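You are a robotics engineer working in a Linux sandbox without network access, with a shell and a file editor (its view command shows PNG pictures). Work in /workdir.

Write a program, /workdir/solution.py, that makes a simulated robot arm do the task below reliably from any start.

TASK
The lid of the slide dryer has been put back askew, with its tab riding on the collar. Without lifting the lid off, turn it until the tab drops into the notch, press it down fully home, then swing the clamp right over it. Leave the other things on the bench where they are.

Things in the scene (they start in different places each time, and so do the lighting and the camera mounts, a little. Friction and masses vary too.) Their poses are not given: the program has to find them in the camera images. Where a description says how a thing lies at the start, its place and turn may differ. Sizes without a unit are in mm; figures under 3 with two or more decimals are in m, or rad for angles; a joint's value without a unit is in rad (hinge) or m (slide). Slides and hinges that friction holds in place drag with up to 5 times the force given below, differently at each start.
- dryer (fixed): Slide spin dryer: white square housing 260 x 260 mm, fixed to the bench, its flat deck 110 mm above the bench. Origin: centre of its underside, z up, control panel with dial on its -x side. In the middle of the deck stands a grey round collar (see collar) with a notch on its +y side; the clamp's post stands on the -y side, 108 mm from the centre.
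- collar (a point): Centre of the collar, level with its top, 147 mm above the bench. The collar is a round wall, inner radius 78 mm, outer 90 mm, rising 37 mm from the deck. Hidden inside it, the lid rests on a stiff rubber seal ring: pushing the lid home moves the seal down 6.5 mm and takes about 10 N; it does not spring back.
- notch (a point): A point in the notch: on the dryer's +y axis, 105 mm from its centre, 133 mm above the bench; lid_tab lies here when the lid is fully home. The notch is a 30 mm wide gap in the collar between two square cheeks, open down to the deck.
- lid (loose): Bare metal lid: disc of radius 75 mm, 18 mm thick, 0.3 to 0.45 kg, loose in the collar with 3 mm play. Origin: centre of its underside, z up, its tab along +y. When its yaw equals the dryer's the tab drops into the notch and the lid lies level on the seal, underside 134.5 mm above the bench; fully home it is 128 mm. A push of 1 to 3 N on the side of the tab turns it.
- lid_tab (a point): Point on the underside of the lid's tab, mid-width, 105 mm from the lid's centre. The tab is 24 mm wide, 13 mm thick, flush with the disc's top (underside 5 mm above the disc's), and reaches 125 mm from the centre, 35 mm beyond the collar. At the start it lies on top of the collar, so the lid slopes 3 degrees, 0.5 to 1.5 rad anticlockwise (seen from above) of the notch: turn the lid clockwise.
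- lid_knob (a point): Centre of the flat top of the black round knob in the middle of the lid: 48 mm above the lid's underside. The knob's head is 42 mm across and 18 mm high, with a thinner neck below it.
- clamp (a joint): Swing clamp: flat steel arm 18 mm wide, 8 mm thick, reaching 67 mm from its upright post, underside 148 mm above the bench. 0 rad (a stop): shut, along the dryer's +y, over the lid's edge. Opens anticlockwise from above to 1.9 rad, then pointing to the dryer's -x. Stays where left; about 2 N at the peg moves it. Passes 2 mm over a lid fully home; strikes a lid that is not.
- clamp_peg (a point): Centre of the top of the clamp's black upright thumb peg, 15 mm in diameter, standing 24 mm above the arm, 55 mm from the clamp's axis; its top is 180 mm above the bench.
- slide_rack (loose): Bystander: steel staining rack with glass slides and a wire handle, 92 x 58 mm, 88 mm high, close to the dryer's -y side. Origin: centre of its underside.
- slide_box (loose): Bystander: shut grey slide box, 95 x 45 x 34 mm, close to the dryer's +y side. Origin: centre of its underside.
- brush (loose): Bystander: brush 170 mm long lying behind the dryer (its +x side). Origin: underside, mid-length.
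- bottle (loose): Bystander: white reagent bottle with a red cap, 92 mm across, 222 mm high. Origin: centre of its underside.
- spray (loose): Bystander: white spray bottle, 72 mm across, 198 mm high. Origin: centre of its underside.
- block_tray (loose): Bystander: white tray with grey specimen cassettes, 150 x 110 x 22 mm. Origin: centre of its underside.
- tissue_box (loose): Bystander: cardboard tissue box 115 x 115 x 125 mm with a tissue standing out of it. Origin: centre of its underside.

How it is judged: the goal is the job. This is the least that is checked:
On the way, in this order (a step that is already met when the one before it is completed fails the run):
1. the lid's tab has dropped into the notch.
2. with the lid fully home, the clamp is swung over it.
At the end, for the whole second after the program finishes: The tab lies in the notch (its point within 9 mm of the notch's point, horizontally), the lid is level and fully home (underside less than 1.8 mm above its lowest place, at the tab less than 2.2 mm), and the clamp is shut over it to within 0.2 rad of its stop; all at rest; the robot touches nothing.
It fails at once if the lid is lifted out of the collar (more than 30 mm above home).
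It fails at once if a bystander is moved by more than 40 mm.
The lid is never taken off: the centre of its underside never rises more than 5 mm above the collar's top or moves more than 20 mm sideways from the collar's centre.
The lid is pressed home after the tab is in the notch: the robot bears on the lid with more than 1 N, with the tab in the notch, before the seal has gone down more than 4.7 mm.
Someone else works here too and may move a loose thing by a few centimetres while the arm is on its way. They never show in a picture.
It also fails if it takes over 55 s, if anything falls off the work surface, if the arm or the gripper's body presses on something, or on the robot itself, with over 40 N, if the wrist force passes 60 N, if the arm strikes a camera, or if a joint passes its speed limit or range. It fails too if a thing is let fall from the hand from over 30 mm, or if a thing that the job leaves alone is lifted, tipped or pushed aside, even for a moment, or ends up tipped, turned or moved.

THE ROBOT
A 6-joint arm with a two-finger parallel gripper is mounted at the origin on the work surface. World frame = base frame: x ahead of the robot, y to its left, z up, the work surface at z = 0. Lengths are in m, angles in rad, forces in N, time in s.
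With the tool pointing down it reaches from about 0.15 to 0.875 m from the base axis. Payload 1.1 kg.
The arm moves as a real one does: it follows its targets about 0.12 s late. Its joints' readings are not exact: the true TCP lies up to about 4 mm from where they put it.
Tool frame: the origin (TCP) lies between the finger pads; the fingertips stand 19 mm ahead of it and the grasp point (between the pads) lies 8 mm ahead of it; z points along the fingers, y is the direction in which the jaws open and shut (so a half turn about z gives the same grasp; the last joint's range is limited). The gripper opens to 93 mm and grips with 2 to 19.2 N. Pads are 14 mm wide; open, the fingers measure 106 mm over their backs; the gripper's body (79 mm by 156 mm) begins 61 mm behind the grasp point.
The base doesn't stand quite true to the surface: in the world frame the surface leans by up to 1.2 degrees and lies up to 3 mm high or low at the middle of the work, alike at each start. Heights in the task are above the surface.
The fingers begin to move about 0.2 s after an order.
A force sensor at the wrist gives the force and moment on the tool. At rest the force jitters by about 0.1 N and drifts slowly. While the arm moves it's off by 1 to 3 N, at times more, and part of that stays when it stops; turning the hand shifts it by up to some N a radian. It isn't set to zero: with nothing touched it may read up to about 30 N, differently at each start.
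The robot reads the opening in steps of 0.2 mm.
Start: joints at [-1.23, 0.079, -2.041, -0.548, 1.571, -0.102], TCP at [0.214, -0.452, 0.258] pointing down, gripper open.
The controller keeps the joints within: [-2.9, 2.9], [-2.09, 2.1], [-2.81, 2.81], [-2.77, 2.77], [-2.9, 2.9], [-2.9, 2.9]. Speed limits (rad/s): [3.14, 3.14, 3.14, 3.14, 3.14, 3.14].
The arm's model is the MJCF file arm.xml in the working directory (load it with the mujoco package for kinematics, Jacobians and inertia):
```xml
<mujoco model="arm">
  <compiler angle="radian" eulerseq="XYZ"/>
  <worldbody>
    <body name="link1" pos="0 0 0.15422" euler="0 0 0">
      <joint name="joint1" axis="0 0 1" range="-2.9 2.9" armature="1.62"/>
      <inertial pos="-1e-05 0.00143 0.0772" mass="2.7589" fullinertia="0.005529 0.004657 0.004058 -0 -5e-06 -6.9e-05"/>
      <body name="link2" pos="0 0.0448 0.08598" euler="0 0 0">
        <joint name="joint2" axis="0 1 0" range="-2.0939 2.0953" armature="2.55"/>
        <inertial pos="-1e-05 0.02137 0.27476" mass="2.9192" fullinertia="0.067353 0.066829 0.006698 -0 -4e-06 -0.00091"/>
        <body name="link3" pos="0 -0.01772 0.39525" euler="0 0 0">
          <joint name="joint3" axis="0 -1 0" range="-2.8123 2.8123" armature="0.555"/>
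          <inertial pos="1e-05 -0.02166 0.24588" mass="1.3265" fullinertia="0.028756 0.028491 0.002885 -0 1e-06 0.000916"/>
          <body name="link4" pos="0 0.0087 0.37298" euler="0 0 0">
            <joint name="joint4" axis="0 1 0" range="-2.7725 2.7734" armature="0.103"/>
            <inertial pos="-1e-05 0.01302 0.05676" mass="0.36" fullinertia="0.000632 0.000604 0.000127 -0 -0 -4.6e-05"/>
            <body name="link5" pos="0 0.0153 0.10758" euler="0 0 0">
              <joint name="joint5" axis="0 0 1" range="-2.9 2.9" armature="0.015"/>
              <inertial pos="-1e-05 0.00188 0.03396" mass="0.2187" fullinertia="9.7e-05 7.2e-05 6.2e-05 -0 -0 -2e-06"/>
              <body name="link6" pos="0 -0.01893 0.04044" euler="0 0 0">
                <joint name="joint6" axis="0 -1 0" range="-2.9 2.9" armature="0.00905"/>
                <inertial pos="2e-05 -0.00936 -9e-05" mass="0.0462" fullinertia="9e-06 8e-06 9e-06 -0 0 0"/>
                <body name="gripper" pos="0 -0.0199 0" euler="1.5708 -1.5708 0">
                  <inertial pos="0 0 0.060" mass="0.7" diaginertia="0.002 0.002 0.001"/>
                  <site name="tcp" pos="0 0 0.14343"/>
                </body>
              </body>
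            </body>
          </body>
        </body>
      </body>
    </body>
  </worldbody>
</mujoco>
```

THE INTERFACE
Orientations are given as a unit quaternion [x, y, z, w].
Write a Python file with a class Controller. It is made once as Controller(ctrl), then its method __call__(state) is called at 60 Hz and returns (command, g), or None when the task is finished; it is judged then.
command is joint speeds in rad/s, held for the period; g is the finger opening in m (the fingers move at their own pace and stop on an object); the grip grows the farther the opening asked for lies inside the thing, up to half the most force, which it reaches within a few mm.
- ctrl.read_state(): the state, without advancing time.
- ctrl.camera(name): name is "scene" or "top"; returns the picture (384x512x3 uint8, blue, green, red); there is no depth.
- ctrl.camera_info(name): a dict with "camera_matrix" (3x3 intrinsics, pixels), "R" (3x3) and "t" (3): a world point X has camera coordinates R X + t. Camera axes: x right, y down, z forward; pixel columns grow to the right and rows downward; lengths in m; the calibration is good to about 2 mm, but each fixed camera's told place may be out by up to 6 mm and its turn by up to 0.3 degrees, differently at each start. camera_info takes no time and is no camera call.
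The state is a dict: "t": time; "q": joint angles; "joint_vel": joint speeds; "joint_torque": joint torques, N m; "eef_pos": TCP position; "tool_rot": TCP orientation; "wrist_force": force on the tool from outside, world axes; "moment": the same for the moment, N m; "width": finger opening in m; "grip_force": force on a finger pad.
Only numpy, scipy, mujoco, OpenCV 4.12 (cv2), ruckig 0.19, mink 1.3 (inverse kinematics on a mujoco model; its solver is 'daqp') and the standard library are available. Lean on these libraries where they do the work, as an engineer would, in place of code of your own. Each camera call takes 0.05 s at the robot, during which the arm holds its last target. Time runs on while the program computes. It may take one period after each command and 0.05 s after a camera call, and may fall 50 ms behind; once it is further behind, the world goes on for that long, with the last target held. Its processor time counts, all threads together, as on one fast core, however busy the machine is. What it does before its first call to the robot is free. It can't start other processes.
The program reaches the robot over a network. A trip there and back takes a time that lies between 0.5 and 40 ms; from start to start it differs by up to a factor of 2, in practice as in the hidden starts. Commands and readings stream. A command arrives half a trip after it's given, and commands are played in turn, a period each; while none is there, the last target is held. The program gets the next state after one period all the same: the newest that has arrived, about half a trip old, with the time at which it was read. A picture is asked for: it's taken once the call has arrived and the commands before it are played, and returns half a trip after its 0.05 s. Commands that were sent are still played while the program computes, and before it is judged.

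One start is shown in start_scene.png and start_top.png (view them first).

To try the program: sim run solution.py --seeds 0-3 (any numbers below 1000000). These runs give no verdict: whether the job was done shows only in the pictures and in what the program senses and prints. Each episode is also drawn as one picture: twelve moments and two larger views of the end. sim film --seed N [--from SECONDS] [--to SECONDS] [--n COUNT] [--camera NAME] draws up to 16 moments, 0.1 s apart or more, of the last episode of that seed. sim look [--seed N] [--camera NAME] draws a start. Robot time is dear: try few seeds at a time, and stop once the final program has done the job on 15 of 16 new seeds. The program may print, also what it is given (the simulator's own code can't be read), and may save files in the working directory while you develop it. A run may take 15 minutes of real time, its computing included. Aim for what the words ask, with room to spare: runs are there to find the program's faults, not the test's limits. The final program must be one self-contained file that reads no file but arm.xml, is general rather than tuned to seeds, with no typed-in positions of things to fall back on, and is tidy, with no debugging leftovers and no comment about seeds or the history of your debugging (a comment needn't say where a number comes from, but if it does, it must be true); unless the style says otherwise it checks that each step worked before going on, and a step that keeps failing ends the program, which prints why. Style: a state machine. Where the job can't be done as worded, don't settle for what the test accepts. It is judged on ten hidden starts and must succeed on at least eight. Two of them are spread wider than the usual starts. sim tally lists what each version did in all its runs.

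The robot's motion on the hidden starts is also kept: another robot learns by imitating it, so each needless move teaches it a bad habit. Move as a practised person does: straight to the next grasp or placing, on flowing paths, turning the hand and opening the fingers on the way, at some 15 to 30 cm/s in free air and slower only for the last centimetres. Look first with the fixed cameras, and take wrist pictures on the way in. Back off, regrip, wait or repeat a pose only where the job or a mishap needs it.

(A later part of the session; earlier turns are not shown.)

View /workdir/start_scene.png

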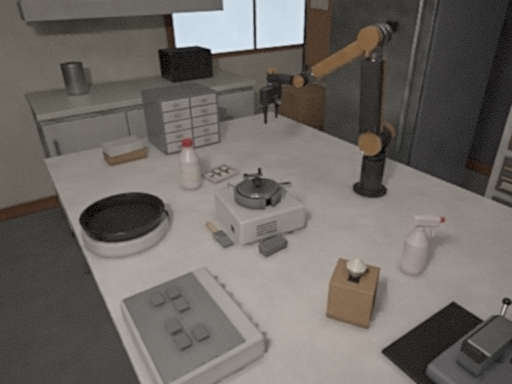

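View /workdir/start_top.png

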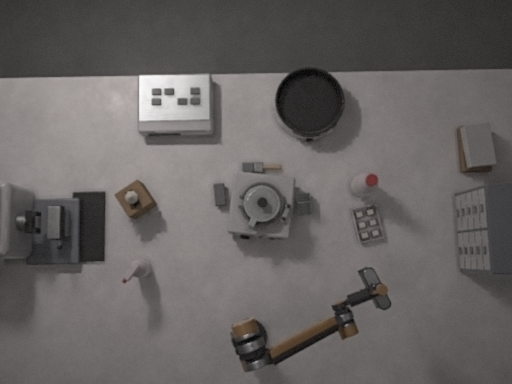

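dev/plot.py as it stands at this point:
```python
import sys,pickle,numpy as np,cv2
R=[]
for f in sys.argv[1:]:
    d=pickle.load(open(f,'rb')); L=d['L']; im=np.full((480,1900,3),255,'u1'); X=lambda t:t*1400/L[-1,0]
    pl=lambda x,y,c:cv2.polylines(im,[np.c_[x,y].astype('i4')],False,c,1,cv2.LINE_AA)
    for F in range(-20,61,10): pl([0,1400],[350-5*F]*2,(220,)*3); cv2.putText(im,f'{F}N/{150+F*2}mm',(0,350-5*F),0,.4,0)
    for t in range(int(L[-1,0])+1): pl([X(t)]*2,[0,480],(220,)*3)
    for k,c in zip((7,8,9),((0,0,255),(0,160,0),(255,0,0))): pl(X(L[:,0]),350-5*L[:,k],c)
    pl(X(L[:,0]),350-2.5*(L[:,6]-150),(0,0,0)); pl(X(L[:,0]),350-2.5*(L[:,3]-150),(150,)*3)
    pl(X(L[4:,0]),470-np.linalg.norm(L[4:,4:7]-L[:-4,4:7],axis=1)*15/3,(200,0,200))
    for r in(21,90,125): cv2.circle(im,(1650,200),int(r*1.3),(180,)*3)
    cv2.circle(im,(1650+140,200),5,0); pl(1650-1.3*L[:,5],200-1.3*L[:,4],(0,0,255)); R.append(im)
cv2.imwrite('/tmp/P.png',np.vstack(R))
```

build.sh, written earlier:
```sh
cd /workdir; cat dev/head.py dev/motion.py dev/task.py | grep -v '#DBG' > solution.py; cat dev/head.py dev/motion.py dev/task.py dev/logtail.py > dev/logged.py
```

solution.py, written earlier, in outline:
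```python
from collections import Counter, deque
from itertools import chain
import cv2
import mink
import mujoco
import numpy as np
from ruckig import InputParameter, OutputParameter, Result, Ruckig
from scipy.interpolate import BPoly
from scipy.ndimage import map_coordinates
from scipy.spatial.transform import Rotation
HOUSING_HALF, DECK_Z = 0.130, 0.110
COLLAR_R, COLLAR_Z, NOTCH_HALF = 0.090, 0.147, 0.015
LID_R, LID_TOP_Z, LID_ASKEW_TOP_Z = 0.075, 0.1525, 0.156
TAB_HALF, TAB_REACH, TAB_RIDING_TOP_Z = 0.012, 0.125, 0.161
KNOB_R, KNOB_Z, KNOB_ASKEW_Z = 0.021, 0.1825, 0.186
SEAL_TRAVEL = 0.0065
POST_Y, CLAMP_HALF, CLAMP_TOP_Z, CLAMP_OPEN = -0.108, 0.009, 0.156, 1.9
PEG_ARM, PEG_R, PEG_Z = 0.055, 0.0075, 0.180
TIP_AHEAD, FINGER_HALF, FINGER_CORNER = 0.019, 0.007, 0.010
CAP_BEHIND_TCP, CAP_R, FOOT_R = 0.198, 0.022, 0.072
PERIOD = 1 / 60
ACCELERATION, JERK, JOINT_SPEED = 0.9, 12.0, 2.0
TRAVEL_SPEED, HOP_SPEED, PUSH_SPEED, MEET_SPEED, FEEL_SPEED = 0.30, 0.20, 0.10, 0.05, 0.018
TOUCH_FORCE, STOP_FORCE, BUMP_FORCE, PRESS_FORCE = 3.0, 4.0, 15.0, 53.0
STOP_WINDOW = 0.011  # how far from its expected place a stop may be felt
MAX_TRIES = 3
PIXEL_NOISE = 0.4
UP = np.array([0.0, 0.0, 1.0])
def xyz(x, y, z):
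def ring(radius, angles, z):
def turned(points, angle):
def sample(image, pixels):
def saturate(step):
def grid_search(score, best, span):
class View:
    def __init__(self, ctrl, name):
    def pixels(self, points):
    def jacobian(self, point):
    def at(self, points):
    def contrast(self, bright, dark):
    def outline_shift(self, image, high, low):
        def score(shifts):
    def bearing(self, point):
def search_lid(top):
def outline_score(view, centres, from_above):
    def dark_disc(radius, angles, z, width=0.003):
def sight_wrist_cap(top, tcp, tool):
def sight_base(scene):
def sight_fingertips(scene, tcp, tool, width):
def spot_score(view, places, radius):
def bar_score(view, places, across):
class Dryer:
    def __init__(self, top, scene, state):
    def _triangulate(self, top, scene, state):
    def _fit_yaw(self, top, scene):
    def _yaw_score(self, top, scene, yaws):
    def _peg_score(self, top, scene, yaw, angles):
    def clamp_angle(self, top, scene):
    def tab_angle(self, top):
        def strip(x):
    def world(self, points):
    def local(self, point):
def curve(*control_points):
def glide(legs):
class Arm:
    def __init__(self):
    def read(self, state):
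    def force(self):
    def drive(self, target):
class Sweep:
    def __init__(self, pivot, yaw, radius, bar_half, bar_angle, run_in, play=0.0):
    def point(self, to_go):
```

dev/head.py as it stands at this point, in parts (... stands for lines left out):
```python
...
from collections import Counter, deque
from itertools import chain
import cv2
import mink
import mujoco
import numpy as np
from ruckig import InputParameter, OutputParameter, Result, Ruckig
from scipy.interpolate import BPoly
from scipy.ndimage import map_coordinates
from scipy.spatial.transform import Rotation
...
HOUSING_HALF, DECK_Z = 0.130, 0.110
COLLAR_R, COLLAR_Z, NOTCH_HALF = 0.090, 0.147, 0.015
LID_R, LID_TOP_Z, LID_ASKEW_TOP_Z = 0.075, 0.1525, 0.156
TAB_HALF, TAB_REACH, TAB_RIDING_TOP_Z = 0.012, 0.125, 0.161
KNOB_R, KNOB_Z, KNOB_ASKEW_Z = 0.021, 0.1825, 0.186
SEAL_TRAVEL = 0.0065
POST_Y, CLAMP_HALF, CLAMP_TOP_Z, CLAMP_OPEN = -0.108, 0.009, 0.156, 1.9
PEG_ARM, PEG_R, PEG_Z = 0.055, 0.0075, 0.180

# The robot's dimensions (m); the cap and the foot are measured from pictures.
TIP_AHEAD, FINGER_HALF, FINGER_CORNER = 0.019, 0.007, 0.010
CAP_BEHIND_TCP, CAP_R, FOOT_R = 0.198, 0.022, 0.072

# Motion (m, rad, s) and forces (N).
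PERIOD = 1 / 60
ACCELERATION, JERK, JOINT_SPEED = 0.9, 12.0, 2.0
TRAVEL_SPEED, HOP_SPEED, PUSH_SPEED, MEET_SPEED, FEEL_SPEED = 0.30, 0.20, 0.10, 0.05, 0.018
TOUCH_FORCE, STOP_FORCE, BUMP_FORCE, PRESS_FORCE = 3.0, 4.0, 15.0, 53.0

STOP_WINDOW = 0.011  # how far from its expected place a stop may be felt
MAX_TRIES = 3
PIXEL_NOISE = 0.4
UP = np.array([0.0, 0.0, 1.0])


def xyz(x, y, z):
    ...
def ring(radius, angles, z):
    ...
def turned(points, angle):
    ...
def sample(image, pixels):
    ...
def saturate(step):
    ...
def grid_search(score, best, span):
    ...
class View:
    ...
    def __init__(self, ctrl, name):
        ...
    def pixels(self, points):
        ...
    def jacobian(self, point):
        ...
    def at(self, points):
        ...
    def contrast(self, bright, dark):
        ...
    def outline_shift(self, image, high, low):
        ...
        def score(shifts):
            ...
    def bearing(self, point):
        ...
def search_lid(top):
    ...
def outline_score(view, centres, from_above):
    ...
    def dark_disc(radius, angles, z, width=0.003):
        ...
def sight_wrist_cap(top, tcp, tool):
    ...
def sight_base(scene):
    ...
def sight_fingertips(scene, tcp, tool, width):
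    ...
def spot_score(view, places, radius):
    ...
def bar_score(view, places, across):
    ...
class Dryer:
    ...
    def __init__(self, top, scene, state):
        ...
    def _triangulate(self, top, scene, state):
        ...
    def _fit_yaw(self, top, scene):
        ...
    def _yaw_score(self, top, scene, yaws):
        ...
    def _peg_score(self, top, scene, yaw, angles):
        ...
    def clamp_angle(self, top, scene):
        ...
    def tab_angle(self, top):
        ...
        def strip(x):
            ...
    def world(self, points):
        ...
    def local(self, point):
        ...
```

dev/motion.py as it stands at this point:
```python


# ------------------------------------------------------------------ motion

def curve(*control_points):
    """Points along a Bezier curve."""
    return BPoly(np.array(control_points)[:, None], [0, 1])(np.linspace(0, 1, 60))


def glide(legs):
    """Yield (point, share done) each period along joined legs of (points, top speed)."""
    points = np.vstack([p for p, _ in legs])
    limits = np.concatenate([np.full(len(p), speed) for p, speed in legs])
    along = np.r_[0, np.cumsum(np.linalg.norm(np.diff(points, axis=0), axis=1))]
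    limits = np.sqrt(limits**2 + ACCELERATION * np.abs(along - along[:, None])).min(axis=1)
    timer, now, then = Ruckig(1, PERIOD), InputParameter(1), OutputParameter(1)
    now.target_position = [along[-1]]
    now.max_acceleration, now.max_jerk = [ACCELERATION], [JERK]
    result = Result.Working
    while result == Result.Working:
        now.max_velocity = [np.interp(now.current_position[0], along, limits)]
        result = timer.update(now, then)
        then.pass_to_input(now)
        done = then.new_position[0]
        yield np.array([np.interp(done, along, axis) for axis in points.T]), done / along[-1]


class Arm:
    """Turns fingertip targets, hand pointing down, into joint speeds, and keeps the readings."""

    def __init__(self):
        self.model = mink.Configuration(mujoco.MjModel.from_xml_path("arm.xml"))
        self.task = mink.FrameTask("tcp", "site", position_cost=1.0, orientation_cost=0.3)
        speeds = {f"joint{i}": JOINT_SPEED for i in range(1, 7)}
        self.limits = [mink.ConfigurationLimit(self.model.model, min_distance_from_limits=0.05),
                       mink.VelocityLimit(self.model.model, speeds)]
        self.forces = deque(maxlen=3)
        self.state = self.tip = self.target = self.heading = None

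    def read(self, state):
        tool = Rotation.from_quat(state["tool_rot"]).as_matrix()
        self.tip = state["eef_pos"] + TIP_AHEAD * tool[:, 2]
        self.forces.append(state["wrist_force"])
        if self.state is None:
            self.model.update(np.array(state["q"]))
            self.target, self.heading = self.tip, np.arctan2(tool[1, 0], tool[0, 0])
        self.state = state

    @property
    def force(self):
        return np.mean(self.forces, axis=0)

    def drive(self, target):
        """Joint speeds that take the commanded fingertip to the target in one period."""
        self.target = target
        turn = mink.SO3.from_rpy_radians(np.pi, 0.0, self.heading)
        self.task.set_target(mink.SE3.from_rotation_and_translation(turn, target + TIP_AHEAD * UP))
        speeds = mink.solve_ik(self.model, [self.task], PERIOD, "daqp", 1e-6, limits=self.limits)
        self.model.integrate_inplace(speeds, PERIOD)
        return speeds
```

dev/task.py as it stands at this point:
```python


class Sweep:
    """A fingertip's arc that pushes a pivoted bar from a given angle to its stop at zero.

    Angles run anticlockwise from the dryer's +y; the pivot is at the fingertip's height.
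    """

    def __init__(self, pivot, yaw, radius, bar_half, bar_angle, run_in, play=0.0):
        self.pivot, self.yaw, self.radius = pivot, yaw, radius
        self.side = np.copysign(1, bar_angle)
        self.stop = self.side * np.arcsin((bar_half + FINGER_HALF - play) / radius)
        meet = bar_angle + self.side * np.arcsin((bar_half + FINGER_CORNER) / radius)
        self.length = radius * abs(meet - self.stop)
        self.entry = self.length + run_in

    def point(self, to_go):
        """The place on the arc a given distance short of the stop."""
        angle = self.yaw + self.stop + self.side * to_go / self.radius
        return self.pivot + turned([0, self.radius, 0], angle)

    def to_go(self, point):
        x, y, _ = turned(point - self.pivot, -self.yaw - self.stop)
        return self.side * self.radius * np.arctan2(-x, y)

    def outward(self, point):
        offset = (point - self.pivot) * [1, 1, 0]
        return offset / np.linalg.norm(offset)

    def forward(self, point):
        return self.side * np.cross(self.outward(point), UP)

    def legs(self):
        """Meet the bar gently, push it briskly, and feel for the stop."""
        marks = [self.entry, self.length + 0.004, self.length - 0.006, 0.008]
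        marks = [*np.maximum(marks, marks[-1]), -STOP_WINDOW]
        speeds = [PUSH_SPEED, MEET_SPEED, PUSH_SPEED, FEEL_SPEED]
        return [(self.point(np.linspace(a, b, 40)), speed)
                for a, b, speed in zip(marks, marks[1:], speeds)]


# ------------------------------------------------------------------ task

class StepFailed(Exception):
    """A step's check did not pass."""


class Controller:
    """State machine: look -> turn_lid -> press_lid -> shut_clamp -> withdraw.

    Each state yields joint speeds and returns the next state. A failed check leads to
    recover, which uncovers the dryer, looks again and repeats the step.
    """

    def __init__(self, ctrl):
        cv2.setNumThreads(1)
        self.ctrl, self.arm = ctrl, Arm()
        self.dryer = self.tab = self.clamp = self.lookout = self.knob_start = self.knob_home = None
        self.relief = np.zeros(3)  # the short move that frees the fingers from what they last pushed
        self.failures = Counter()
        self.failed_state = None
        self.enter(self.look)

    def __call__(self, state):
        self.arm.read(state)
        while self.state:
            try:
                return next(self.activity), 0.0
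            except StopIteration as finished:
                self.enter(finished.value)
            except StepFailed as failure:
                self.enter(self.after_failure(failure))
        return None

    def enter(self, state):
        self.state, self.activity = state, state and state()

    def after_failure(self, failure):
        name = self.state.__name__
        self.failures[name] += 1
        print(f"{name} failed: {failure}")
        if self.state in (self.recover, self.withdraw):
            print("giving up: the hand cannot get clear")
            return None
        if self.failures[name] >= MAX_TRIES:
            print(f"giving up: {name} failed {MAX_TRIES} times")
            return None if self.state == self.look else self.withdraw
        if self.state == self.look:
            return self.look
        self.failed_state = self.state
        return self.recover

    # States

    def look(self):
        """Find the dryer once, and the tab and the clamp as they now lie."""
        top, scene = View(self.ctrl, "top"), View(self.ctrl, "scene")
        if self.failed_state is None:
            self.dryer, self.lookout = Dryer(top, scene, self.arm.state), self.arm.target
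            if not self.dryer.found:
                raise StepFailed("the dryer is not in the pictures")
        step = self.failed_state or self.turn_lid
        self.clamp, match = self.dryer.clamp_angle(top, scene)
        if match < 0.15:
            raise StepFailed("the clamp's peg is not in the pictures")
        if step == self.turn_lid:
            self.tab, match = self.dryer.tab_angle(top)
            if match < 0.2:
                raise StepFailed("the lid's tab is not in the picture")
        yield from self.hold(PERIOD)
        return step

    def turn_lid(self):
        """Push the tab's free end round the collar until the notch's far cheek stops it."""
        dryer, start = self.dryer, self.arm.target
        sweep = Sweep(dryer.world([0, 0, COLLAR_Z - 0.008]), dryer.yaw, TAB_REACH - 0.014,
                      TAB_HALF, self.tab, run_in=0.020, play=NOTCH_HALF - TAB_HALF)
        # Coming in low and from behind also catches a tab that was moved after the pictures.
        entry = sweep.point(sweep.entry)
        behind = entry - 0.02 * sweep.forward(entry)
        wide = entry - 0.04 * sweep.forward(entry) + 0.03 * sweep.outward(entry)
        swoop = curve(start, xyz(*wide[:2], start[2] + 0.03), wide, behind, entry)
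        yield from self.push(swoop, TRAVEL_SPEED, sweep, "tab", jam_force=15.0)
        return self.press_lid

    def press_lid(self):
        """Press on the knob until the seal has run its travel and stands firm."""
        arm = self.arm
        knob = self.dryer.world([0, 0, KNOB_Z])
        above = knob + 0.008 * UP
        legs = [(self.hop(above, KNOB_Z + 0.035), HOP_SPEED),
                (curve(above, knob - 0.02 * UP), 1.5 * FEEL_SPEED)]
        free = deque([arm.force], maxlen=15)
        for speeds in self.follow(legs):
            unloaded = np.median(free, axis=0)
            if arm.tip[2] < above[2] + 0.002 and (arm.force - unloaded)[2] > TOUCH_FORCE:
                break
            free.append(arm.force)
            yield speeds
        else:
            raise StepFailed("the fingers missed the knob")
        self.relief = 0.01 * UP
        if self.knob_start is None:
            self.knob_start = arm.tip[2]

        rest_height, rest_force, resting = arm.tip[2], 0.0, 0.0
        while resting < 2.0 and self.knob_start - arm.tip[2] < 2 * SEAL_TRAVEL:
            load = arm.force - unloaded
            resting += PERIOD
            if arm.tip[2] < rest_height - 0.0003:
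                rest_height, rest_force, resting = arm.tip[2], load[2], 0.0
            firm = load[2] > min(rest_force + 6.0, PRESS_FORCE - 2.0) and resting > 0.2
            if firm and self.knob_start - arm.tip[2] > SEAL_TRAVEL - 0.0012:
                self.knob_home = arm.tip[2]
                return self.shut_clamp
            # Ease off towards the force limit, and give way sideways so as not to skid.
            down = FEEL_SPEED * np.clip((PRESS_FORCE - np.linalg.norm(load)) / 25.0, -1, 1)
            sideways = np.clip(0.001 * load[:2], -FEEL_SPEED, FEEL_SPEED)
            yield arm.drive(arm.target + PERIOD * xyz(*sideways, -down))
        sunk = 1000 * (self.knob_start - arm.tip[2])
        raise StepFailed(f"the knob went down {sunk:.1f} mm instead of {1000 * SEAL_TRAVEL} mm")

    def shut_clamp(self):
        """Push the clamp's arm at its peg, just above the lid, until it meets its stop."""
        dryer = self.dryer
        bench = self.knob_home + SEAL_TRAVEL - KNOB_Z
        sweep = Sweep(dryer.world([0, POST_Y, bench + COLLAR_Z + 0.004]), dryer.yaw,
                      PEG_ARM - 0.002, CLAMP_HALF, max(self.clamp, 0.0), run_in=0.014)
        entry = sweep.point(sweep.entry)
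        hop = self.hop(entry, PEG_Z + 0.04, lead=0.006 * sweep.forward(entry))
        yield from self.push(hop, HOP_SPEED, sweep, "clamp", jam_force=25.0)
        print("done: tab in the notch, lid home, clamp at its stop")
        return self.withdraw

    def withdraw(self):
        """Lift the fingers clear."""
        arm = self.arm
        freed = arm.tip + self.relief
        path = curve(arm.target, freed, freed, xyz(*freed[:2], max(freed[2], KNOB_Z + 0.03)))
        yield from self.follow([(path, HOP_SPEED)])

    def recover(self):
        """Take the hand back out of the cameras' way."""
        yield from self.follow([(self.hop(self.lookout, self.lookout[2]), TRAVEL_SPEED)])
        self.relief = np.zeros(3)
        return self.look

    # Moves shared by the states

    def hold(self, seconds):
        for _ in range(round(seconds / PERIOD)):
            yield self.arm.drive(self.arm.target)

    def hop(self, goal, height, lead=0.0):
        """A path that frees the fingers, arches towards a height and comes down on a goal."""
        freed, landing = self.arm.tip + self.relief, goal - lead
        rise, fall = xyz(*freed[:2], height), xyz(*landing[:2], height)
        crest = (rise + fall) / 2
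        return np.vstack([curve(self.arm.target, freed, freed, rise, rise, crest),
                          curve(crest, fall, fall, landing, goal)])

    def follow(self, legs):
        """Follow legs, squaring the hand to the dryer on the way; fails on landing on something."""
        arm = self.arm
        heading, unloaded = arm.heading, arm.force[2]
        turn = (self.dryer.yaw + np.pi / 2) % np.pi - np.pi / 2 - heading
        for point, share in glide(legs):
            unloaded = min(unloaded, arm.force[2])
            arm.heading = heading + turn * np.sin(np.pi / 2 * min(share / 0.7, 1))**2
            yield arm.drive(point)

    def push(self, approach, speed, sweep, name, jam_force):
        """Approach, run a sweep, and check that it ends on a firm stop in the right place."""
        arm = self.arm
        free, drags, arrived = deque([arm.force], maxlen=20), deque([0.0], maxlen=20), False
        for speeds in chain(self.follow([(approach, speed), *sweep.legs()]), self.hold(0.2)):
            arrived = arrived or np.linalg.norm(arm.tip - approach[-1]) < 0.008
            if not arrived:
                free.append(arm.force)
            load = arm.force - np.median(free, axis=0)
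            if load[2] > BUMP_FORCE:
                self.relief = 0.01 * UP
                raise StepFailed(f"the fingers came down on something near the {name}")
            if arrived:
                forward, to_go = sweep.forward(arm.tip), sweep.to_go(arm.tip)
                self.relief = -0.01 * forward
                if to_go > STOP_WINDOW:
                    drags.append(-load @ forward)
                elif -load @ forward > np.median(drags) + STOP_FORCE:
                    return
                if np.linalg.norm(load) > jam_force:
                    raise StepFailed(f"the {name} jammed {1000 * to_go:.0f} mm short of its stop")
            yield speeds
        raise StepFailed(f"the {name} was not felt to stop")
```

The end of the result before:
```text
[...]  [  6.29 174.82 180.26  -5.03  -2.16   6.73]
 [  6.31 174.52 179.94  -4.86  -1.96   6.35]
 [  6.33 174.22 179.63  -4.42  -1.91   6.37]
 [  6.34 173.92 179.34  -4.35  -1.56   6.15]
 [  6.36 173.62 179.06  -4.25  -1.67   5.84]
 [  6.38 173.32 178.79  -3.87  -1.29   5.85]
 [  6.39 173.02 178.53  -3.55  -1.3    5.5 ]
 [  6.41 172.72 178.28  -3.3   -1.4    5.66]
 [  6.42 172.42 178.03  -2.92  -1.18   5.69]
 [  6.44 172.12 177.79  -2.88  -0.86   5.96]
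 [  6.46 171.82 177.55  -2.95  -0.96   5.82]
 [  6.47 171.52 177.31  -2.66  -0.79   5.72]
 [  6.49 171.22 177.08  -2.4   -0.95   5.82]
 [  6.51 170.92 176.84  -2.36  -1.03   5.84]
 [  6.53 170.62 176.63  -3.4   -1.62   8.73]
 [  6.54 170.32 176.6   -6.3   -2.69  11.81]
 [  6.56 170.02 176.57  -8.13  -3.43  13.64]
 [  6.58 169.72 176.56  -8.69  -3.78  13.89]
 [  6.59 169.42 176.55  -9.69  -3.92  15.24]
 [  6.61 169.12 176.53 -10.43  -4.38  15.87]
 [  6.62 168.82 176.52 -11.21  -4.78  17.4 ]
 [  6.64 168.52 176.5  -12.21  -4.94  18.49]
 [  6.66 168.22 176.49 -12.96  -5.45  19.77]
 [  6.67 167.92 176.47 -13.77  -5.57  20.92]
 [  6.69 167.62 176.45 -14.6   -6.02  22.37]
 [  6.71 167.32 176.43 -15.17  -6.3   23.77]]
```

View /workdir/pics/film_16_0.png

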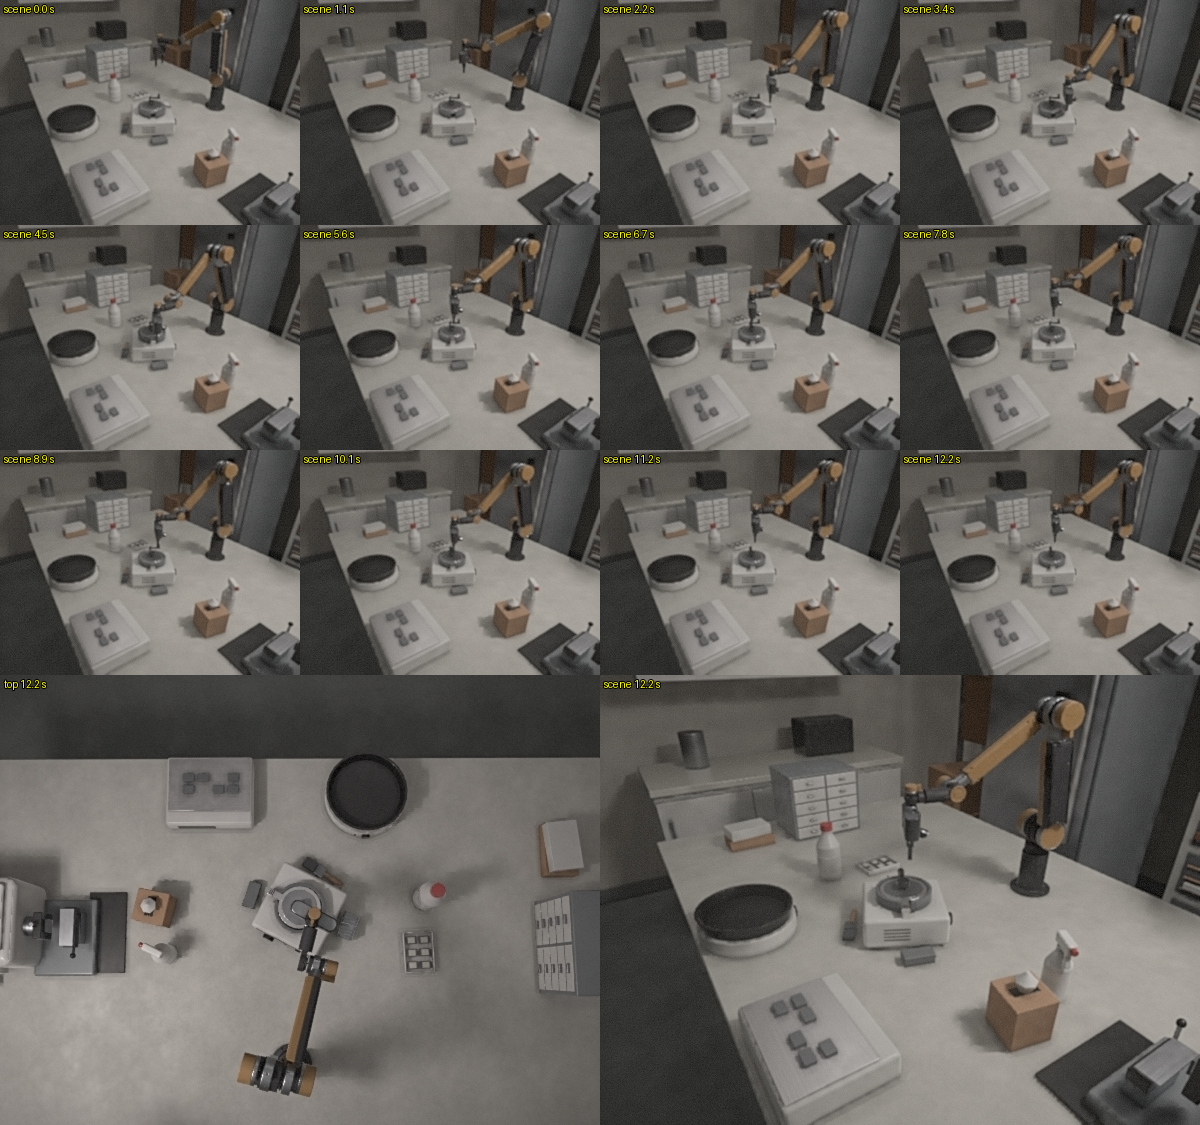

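```bash
cd /workdir; python - <<'E'
def sub(s,a,b):
    assert a in s,a
    return s.replace(a,b)
s=open('dev/head.py').read()
s=sub(s,'0.9, 12.0, 2.0','0.9, 20.0, 2.0'); s=sub(s,'0.05, 0.018','0.05, 0.016')
s=sub(s,'TOUCH_FORCE, STOP_FORCE, BUMP_FORCE, PRESS_FORCE = 3.0, 4.0, 15.0, 53.0','TOUCH_FORCE, STOP_FORCE, FIRM_FORCE = 2.5, 4.0, 8.0  # rises that mean knob, stop, seal bottomed\nBUMP_LIMIT, CLAMP_LIMIT, PRESS_LIMIT = 20.0, 30.0, 52.0')
s=sub(s,'STOP_WINDOW = 0.011  # how far from its expected place a stop may be felt','STOP_EARLY, STOP_LATE = 0.008, 0.013  # how far from its expected place a stop may be felt')
open('dev/head.py','w').write(s)
s=open('dev/motion.py').read()
s=sub(s,'self.heading = None','self.heading = self.tare = None')
s=sub(s,'''            self.model.update(np.array(state["q"]))
''','''            self.model.update(np.array(state["q"]))
            self.tare = np.array(state["wrist_force"])
''')
s=sub(s,'np.mean(self.forces, axis=0)','np.mean(self.forces, axis=0) - self.tare')
open('dev/motion.py','w').write(s)
s=open('dev/task.py').read()
s=sub(s,', run_in, play=0.0)',', run_in)'); s=sub(s,'FINGER_HALF - play','FINGER_HALF'); s=sub(s,', play=NOTCH_HALF - TAB_HALF','')
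s=sub(s,'self.length - 0.006, 0.008]','self.length - 0.006, STOP_EARLY]'); s=sub(s,'-STOP_WINDOW]','-STOP_LATE]')
s=sub(s,'''        self.failed_state = self.state
''','''        # A lid that will not go home most likely has its tab still on the collar.
        self.redo = self.turn_lid if self.state == self.press_lid else self.state
''').replace('self.failed_state','self.redo')
s=sub(s,'KNOB_Z + 0.035','KNOB_Z + 0.03'); s=sub(s,'PEG_Z + 0.04','PEG_Z + 0.03')
s=sub(s,'''        rest_height, rest_force, resting = arm.tip[2], 0.0, 0.0
''','''        rest_height, rest_force, resting = arm.tip[2], TOUCH_FORCE, 0.0
''')
a=s.index('            firm = '); b=s.index('            yield arm.drive(arm.target + PERIOD')
s=s[:a]+'''            spare = PRESS_LIMIT - np.linalg.norm(load)
            slid = self.knob_start - arm.tip[2] > 0.65 * SEAL_TRAVEL
            low = arm.tip[2] < knob[2] - SEAL_TRAVEL / 2
            bottomed = slid and load[2] > rest_force + FIRM_FORCE and resting > 0.12
            immovable = (slid or low) and spare < 2.0 and resting > 0.8
            if bottomed or immovable:
                self.knob_home = arm.tip[2]
                return self.shut_clamp
            # Ease off towards the force limit, and give way sideways so as not to skid.
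            down = FEEL_SPEED * np.clip(spare / 35.0, -1, 1)
            sideways = np.clip(0.0007 * load[:2], -FEEL_SPEED, FEEL_SPEED)
'''+s[b:]
s=sub(s,'jam_force=15.0','BUMP_LIMIT'); s=sub(s,'jam_force=25.0','CLAMP_LIMIT')
s=s[:s.index('    def follow')]+'''    def follow(self, legs, force_limit=BUMP_LIMIT):
        """Follow legs, squaring the hand to the dryer on the way; fails on an obstacle."""
        arm = self.arm
        start, heading, under_way = arm.tip, arm.heading, False
        turn = (self.dryer.yaw + np.pi / 2) % np.pi - np.pi / 2 - heading
        for point, share in glide(legs):
            under_way = under_way or np.linalg.norm(arm.tip - start) > 0.003
            force = np.linalg.norm(arm.force)
            if under_way and force > force_limit:
                self.relief = 0.01 * arm.force / force
                raise StepFailed(f"the fingers were blocked at {arm.tip.round(3)}")
            arm.heading = heading + turn * np.sin(np.pi / 2 * min(share / 0.7, 1))**2
            yield arm.drive(point)

    def push(self, approach, speed, sweep, name, force_limit):
        """Approach, run a sweep, and check that it ends on a firm stop in the right place."""
        arm = self.arm
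        drags, arrived = deque([0.0], maxlen=20), False
        moves = self.follow([(approach, speed), *sweep.legs()], force_limit)
        for speeds in chain(moves, self.hold(0.2)):
            yield speeds
            arrived = arrived or np.linalg.norm(arm.tip - approach[-1]) < 0.01
            if not arrived:
                continue
            arm.trim_height(sweep.pivot[2])
            forward = sweep.forward(arm.tip)
            self.relief = -0.01 * forward
            if sweep.to_go(arm.tip) > STOP_EARLY:
                drags.append(-arm.force @ forward)
            elif -arm.force @ forward > np.median(drags) + STOP_FORCE:
                return
        raise StepFailed(f"the {name} was not felt to stop")
'''
s=sub(s,'''        for speeds in self.follow(legs):
            unloaded''','''        for speeds in self.follow(legs):
            yield speeds
            unloaded''')
s=sub(s,'''            free.append(arm.force)
            yield speeds
''','''            free.append(arm.force)
''')
open('dev/task.py','w').write(s)
s=open('dev/motion.py').read()
s=sub(s,'''    def drive(''','''    def trim_height(self, height):
        """On a level path, work off the servo's steady error in height."""
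        self.lift += 2.0 * PERIOD * np.clip(height - self.tip[2], -0.002, 0.002)

    def drive(''')
s=sub(s,'''        self.forces = deque(maxlen=3)
''','''        self.forces, self.lift = deque(maxlen=3), 0.0
''')
s=sub(s,'''        self.task.set_target(mink.SE3.from_rotation_and_translation(turn, target + TIP_AHEAD * UP))''','''        tcp = target + (TIP_AHEAD + self.lift) * UP
        self.task.set_target(mink.SE3.from_rotation_and_translation(turn, tcp))''')
open('dev/motion.py','w').write(s)
E
sh dev/build.sh
cat > dev/clear.py <<'E'
import sys,itertools; sys.path.insert(0,'.')
from solution import *
def box(P,c,h):
    return np.linalg.norm(np.maximum(np.abs(P[:,:2]-c)-h,0),axis=1)
def cl(dxy,P,top): return np.maximum(dxy-.01,P[:,2]-top).min()*1e3
W={}
def rec(k,v,i):
    if v<W.get(k,(1e9,))[0]: W[k]=(round(v,1),i)
class K(Controller):
    def push(s,ap,sp,sw,*a): s.ap,s.sw=ap,sw; yield 0
c=K(None)
for i in itertools.product((.45,.6,.75),(-.25,0,.25),np.linspace(-1,1,9),(.4,.8,1.2,1.5,1.7),(1.0,1.4,1.9)):
    x,y,yaw,tab,cla=i; i=tuple(map(float,i)); D=Dryer.__new__(Dryer); D.centre=xyz(x,y,0); D.yaw=yaw; c.dryer=D; c.tab=tab; c.clamp=cla; c.knob_home=.176
    def chk(n,P,tab,tz,knob=True,collar=True):
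        P=D.local(P); r=np.hypot(P[:,0],P[:,1]); Q=turned(P-[0,POST_Y,0],-cla)
        if collar: rec(n+' collar',cl(r-.09,P,.147),i); rec(n+' lid',cl(r-.078,P,tz),i)
        if knob: rec(n+' knob',cl(r-.024,P,.187),i)
        rec(n+' tab',cl(box(turned(P,-tab),[0,.1],[.012,.025]),P,tz),i); rec(n+' arm',cl(box(Q,[0,.029],[.009,.038]),P,.156),i); rec(n+' peg',cl(box(Q,[0,.055],0)-.0075,P,.18),i)
    c.arm.target=np.array([.214,-.452,.238]); next(c.turn_lid()); chk('swoop',c.ap,tab,.162)
    P=D.local(c.ap); m=box(turned(P,-tab-.35),[0,.1],[.012,.025])<.008
    if m.any(): rec('moved tab: depth below its top at contact',(.161-P[m][0,2])*1e3,i)
    c.arm.tip=c.arm.target=c.sw.point(0); c.relief=-.01*c.sw.forward(c.arm.tip); H=c.hop(D.world([0,0,KNOB_Z+.008]),KNOB_Z+.03); chk('hop1',H[12:-25],0,.153)
    c.arm.tip=c.arm.target=D.world([0,0,.176]); c.relief=.01*UP; next(c.shut_clamp()); chk('hop2',c.ap,0,.146,False,False)
for k,v in W.items(): print(k,v)
E
python dev/clear.py
```

```text
swoop collar (np.float64(11.0), (0.75, 0.25, 1.0, 1.7, 1.9))
swoop lid (np.float64(8.7), (0.45, 0.25, -1.0, 0.4, 1.0))
swoop knob (np.float64(11.4), (0.45, 0.25, -1.0, 0.4, 1.0))
swoop tab (np.float64(19.1), (0.45, -0.25, -1.0, 0.4, 1.0))
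swoop arm (np.float64(6.3), (0.45, 0.25, -1.0, 1.7, 1.4))
swoop peg (np.float64(-2.4), (0.45, 0.25, -1.0, 1.7, 1.9))
moved tab: depth below its top at contact (np.float64(-6.4), (0.75, -0.25, 1.0, 1.7, 1.9))
hop1 collar (np.float64(11.0), (0.45, -0.25, -1.0, 0.4, 1.0))
hop1 lid (np.float64(21.8), (0.45, -0.25, -1.0, 0.4, 1.0))
hop1 knob (np.float64(15.9), (0.45, -0.25, -1.0, 0.4, 1.0))
hop1 tab (np.float64(3.7), (0.75, 0.25, 1.0, 1.7, 1.9))
hop1 arm (np.float64(73.1), (0.75, 0.25, 1.0, 1.7, 1.0))
hop1 peg (np.float64(74.7), (0.45, -0.25, -1.0, 0.4, 1.0))
hop2 tab (np.float64(65.0), (0.45, -0.25, -1.0, 0.4, 1.0))
hop2 arm (np.float64(12.3), (0.75, 0.25, 1.0, 1.7, 1.9))
hop2 peg (np.float64(16.1), (0.75, 0.25, 1.0, 1.7, 1.9))
```

```bash
cd /workdir; cp dev/task.py /tmp/t0.py; for v in "0.04 0.045" "0.03 0.05" "0.03 0.06"; do set -- $v; sed "s/wide = entry - 0.04 \* sweep.forward(entry) + 0.03 /wide = entry - $1 * sweep.forward(entry) + $2 /" /tmp/t0.py > dev/task.py; sh dev/build.sh; echo $v; python dev/clear.py | head -6; done
```

```text
0.04 0.045
swoop collar (np.float64(11.0), (0.75, 0.25, 1.0, 1.7, 1.9))
swoop lid (np.float64(12.6), (0.45, 0.25, -1.0, 0.4, 1.9))
swoop knob (np.float64(14.1), (0.45, 0.25, -1.0, 0.4, 1.0))
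swoop tab (np.float64(19.1), (0.45, -0.25, -1.0, 0.4, 1.0))
swoop arm (np.float64(8.8), (0.45, 0.25, -1.0, 1.7, 1.4))
swoop peg (np.float64(0.5), (0.45, 0.25, -1.0, 1.7, 1.9))
0.03 0.05
swoop collar (np.float64(11.0), (0.75, 0.25, 1.0, 1.7, 1.9))
swoop lid (np.float64(13.6), (0.45, 0.25, -1.0, 0.4, 1.0))
swoop knob (np.float64(11.4), (0.45, 0.25, -1.0, 0.4, 1.0))
swoop tab (np.float64(19.1), (0.45, -0.25, -1.0, 0.4, 1.0))
swoop arm (np.float64(11.5), (0.45, 0.25, -1.0, 1.7, 1.4))
swoop peg (np.float64(2.1), (0.45, 0.25, -1.0, 1.7, 1.9))
0.03 0.06
swoop collar (np.float64(11.0), (0.75, 0.25, 1.0, 1.7, 1.9))
swoop lid (np.float64(14.4), (0.45, 0.25, -1.0, 0.4, 1.0))
swoop knob (np.float64(14.8), (0.45, 0.25, -1.0, 0.4, 1.9))
swoop tab (np.float64(19.1), (0.45, -0.25, -1.0, 0.4, 1.0))
swoop arm (np.float64(15.3), (0.45, 0.25, -1.0, 1.7, 1.4))
swoop peg (np.float64(6.4), (0.45, 0.25, -1.0, 1.7, 1.9))
```

```bash
cd /workdir; grep -n "wide = " dev/task.py; sh dev/build.sh; sim run dev/logged.py --seeds 7-10; python dev/plot.py $(ls -tr data/r*.pkl | tail -4)
```

View /tmp/P.png

```text
122:        wide = entry - 0.03 * sweep.forward(entry) + 0.06 * sweep.outward(entry)
seed 7: ran (12.97 s)
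  peaks (forces smoothed over 0.04 s; joint_speed as a share of its limit): {'wrist_N': 33.95, 'joint_speed': 0.27}
  printed:
    id 63512 [0.597 0.178 0.   ] yaw -0.27 tab 1.31 clamp 1.68 chi 3.9
      turn_lid ends t=5.54 [-16.3 110.7 139.7] 
      press_lid ends t=7.89 [  1.    0.6 177.4] sunk 6.0
    done: tab in the notch, lid home, clamp at its stop
      shut_clamp ends t=11.04 [-16.9 -57.2 152.4] 
      withdraw ends t=11.66 [-24.5 -59.3 209.3] 
seed 8: ran (11.8 s)
  peaks (forces smoothed over 0.04 s; joint_speed as a share of its limit): {'wrist_N': 27.51, 'joint_speed': 0.27}
  printed:
    id 39802 [0.627 0.237 0.   ] yaw 0.28 tab 0.90 clamp 1.26 chi 19.8
      turn_lid ends t=4.97 [-21.2 109.2 139.5] 
      press_lid ends t=7.22 [  1.1  -0.  178.2] sunk 5.9
    done: tab in the notch, lid home, clamp at its stop
      shut_clamp ends t=9.87 [-20.3 -58.8 152.3] 
      withdraw ends t=10.48 [-28.  -60.9 208.2] 
seed 9: ran (12.22 s)
  peaks (forces smoothed over 0.04 s; joint_speed as a share of its limit): {'wrist_N': 29.8, 'joint_speed': 0.22}
  printed:
    id 67860 [ 0.637 -0.031  0.   ] yaw 0.28 tab 1.41 clamp 1.16 chi 3.9
      turn_lid ends t=5.01 [-15.5 109.5 139. ] 
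      press_lid ends t=7.24 [  1.   -0.2 176.4] sunk 4.6
    done: tab in the notch, lid home, clamp at its stop
      shut_clamp ends t=10.28 [-15.3 -60.9 151.5] 
      withdraw ends t=10.91 [-23.6 -63.  206.3] 
seed 10: ran (12.02 s)
  peaks (forces smoothed over 0.04 s; joint_speed as a share of its limit): {'wrist_N': 29.07, 'joint_speed': 0.22}
  printed:
    id 23141 [ 0.611 -0.086  0.   ] yaw -0.35 tab 1.34 clamp 1.44 chi 3.4
      turn_lid ends t=4.79 [-17.3 110.4 139.1] 
      press_lid ends t=7.11 [  1.    0.2 176. ] sunk 5.8
    done: tab in the notch, lid home, clamp at its stop
      shut_clamp ends t=10.09 [-17.1 -58.1 150.2] 
      withdraw ends t=10.71 [-25.  -58.7 206.8] 
seed 7 drawn, picture: /workdir/pics/film_20_7.png
seed 8 drawn, picture: /workdir/pics/film_20_8.png
seed 9 drawn, picture: /workdir/pics/film_20_9.png
seed 10 drawn, picture: /workdir/pics/film_20_10.png
4 run
```

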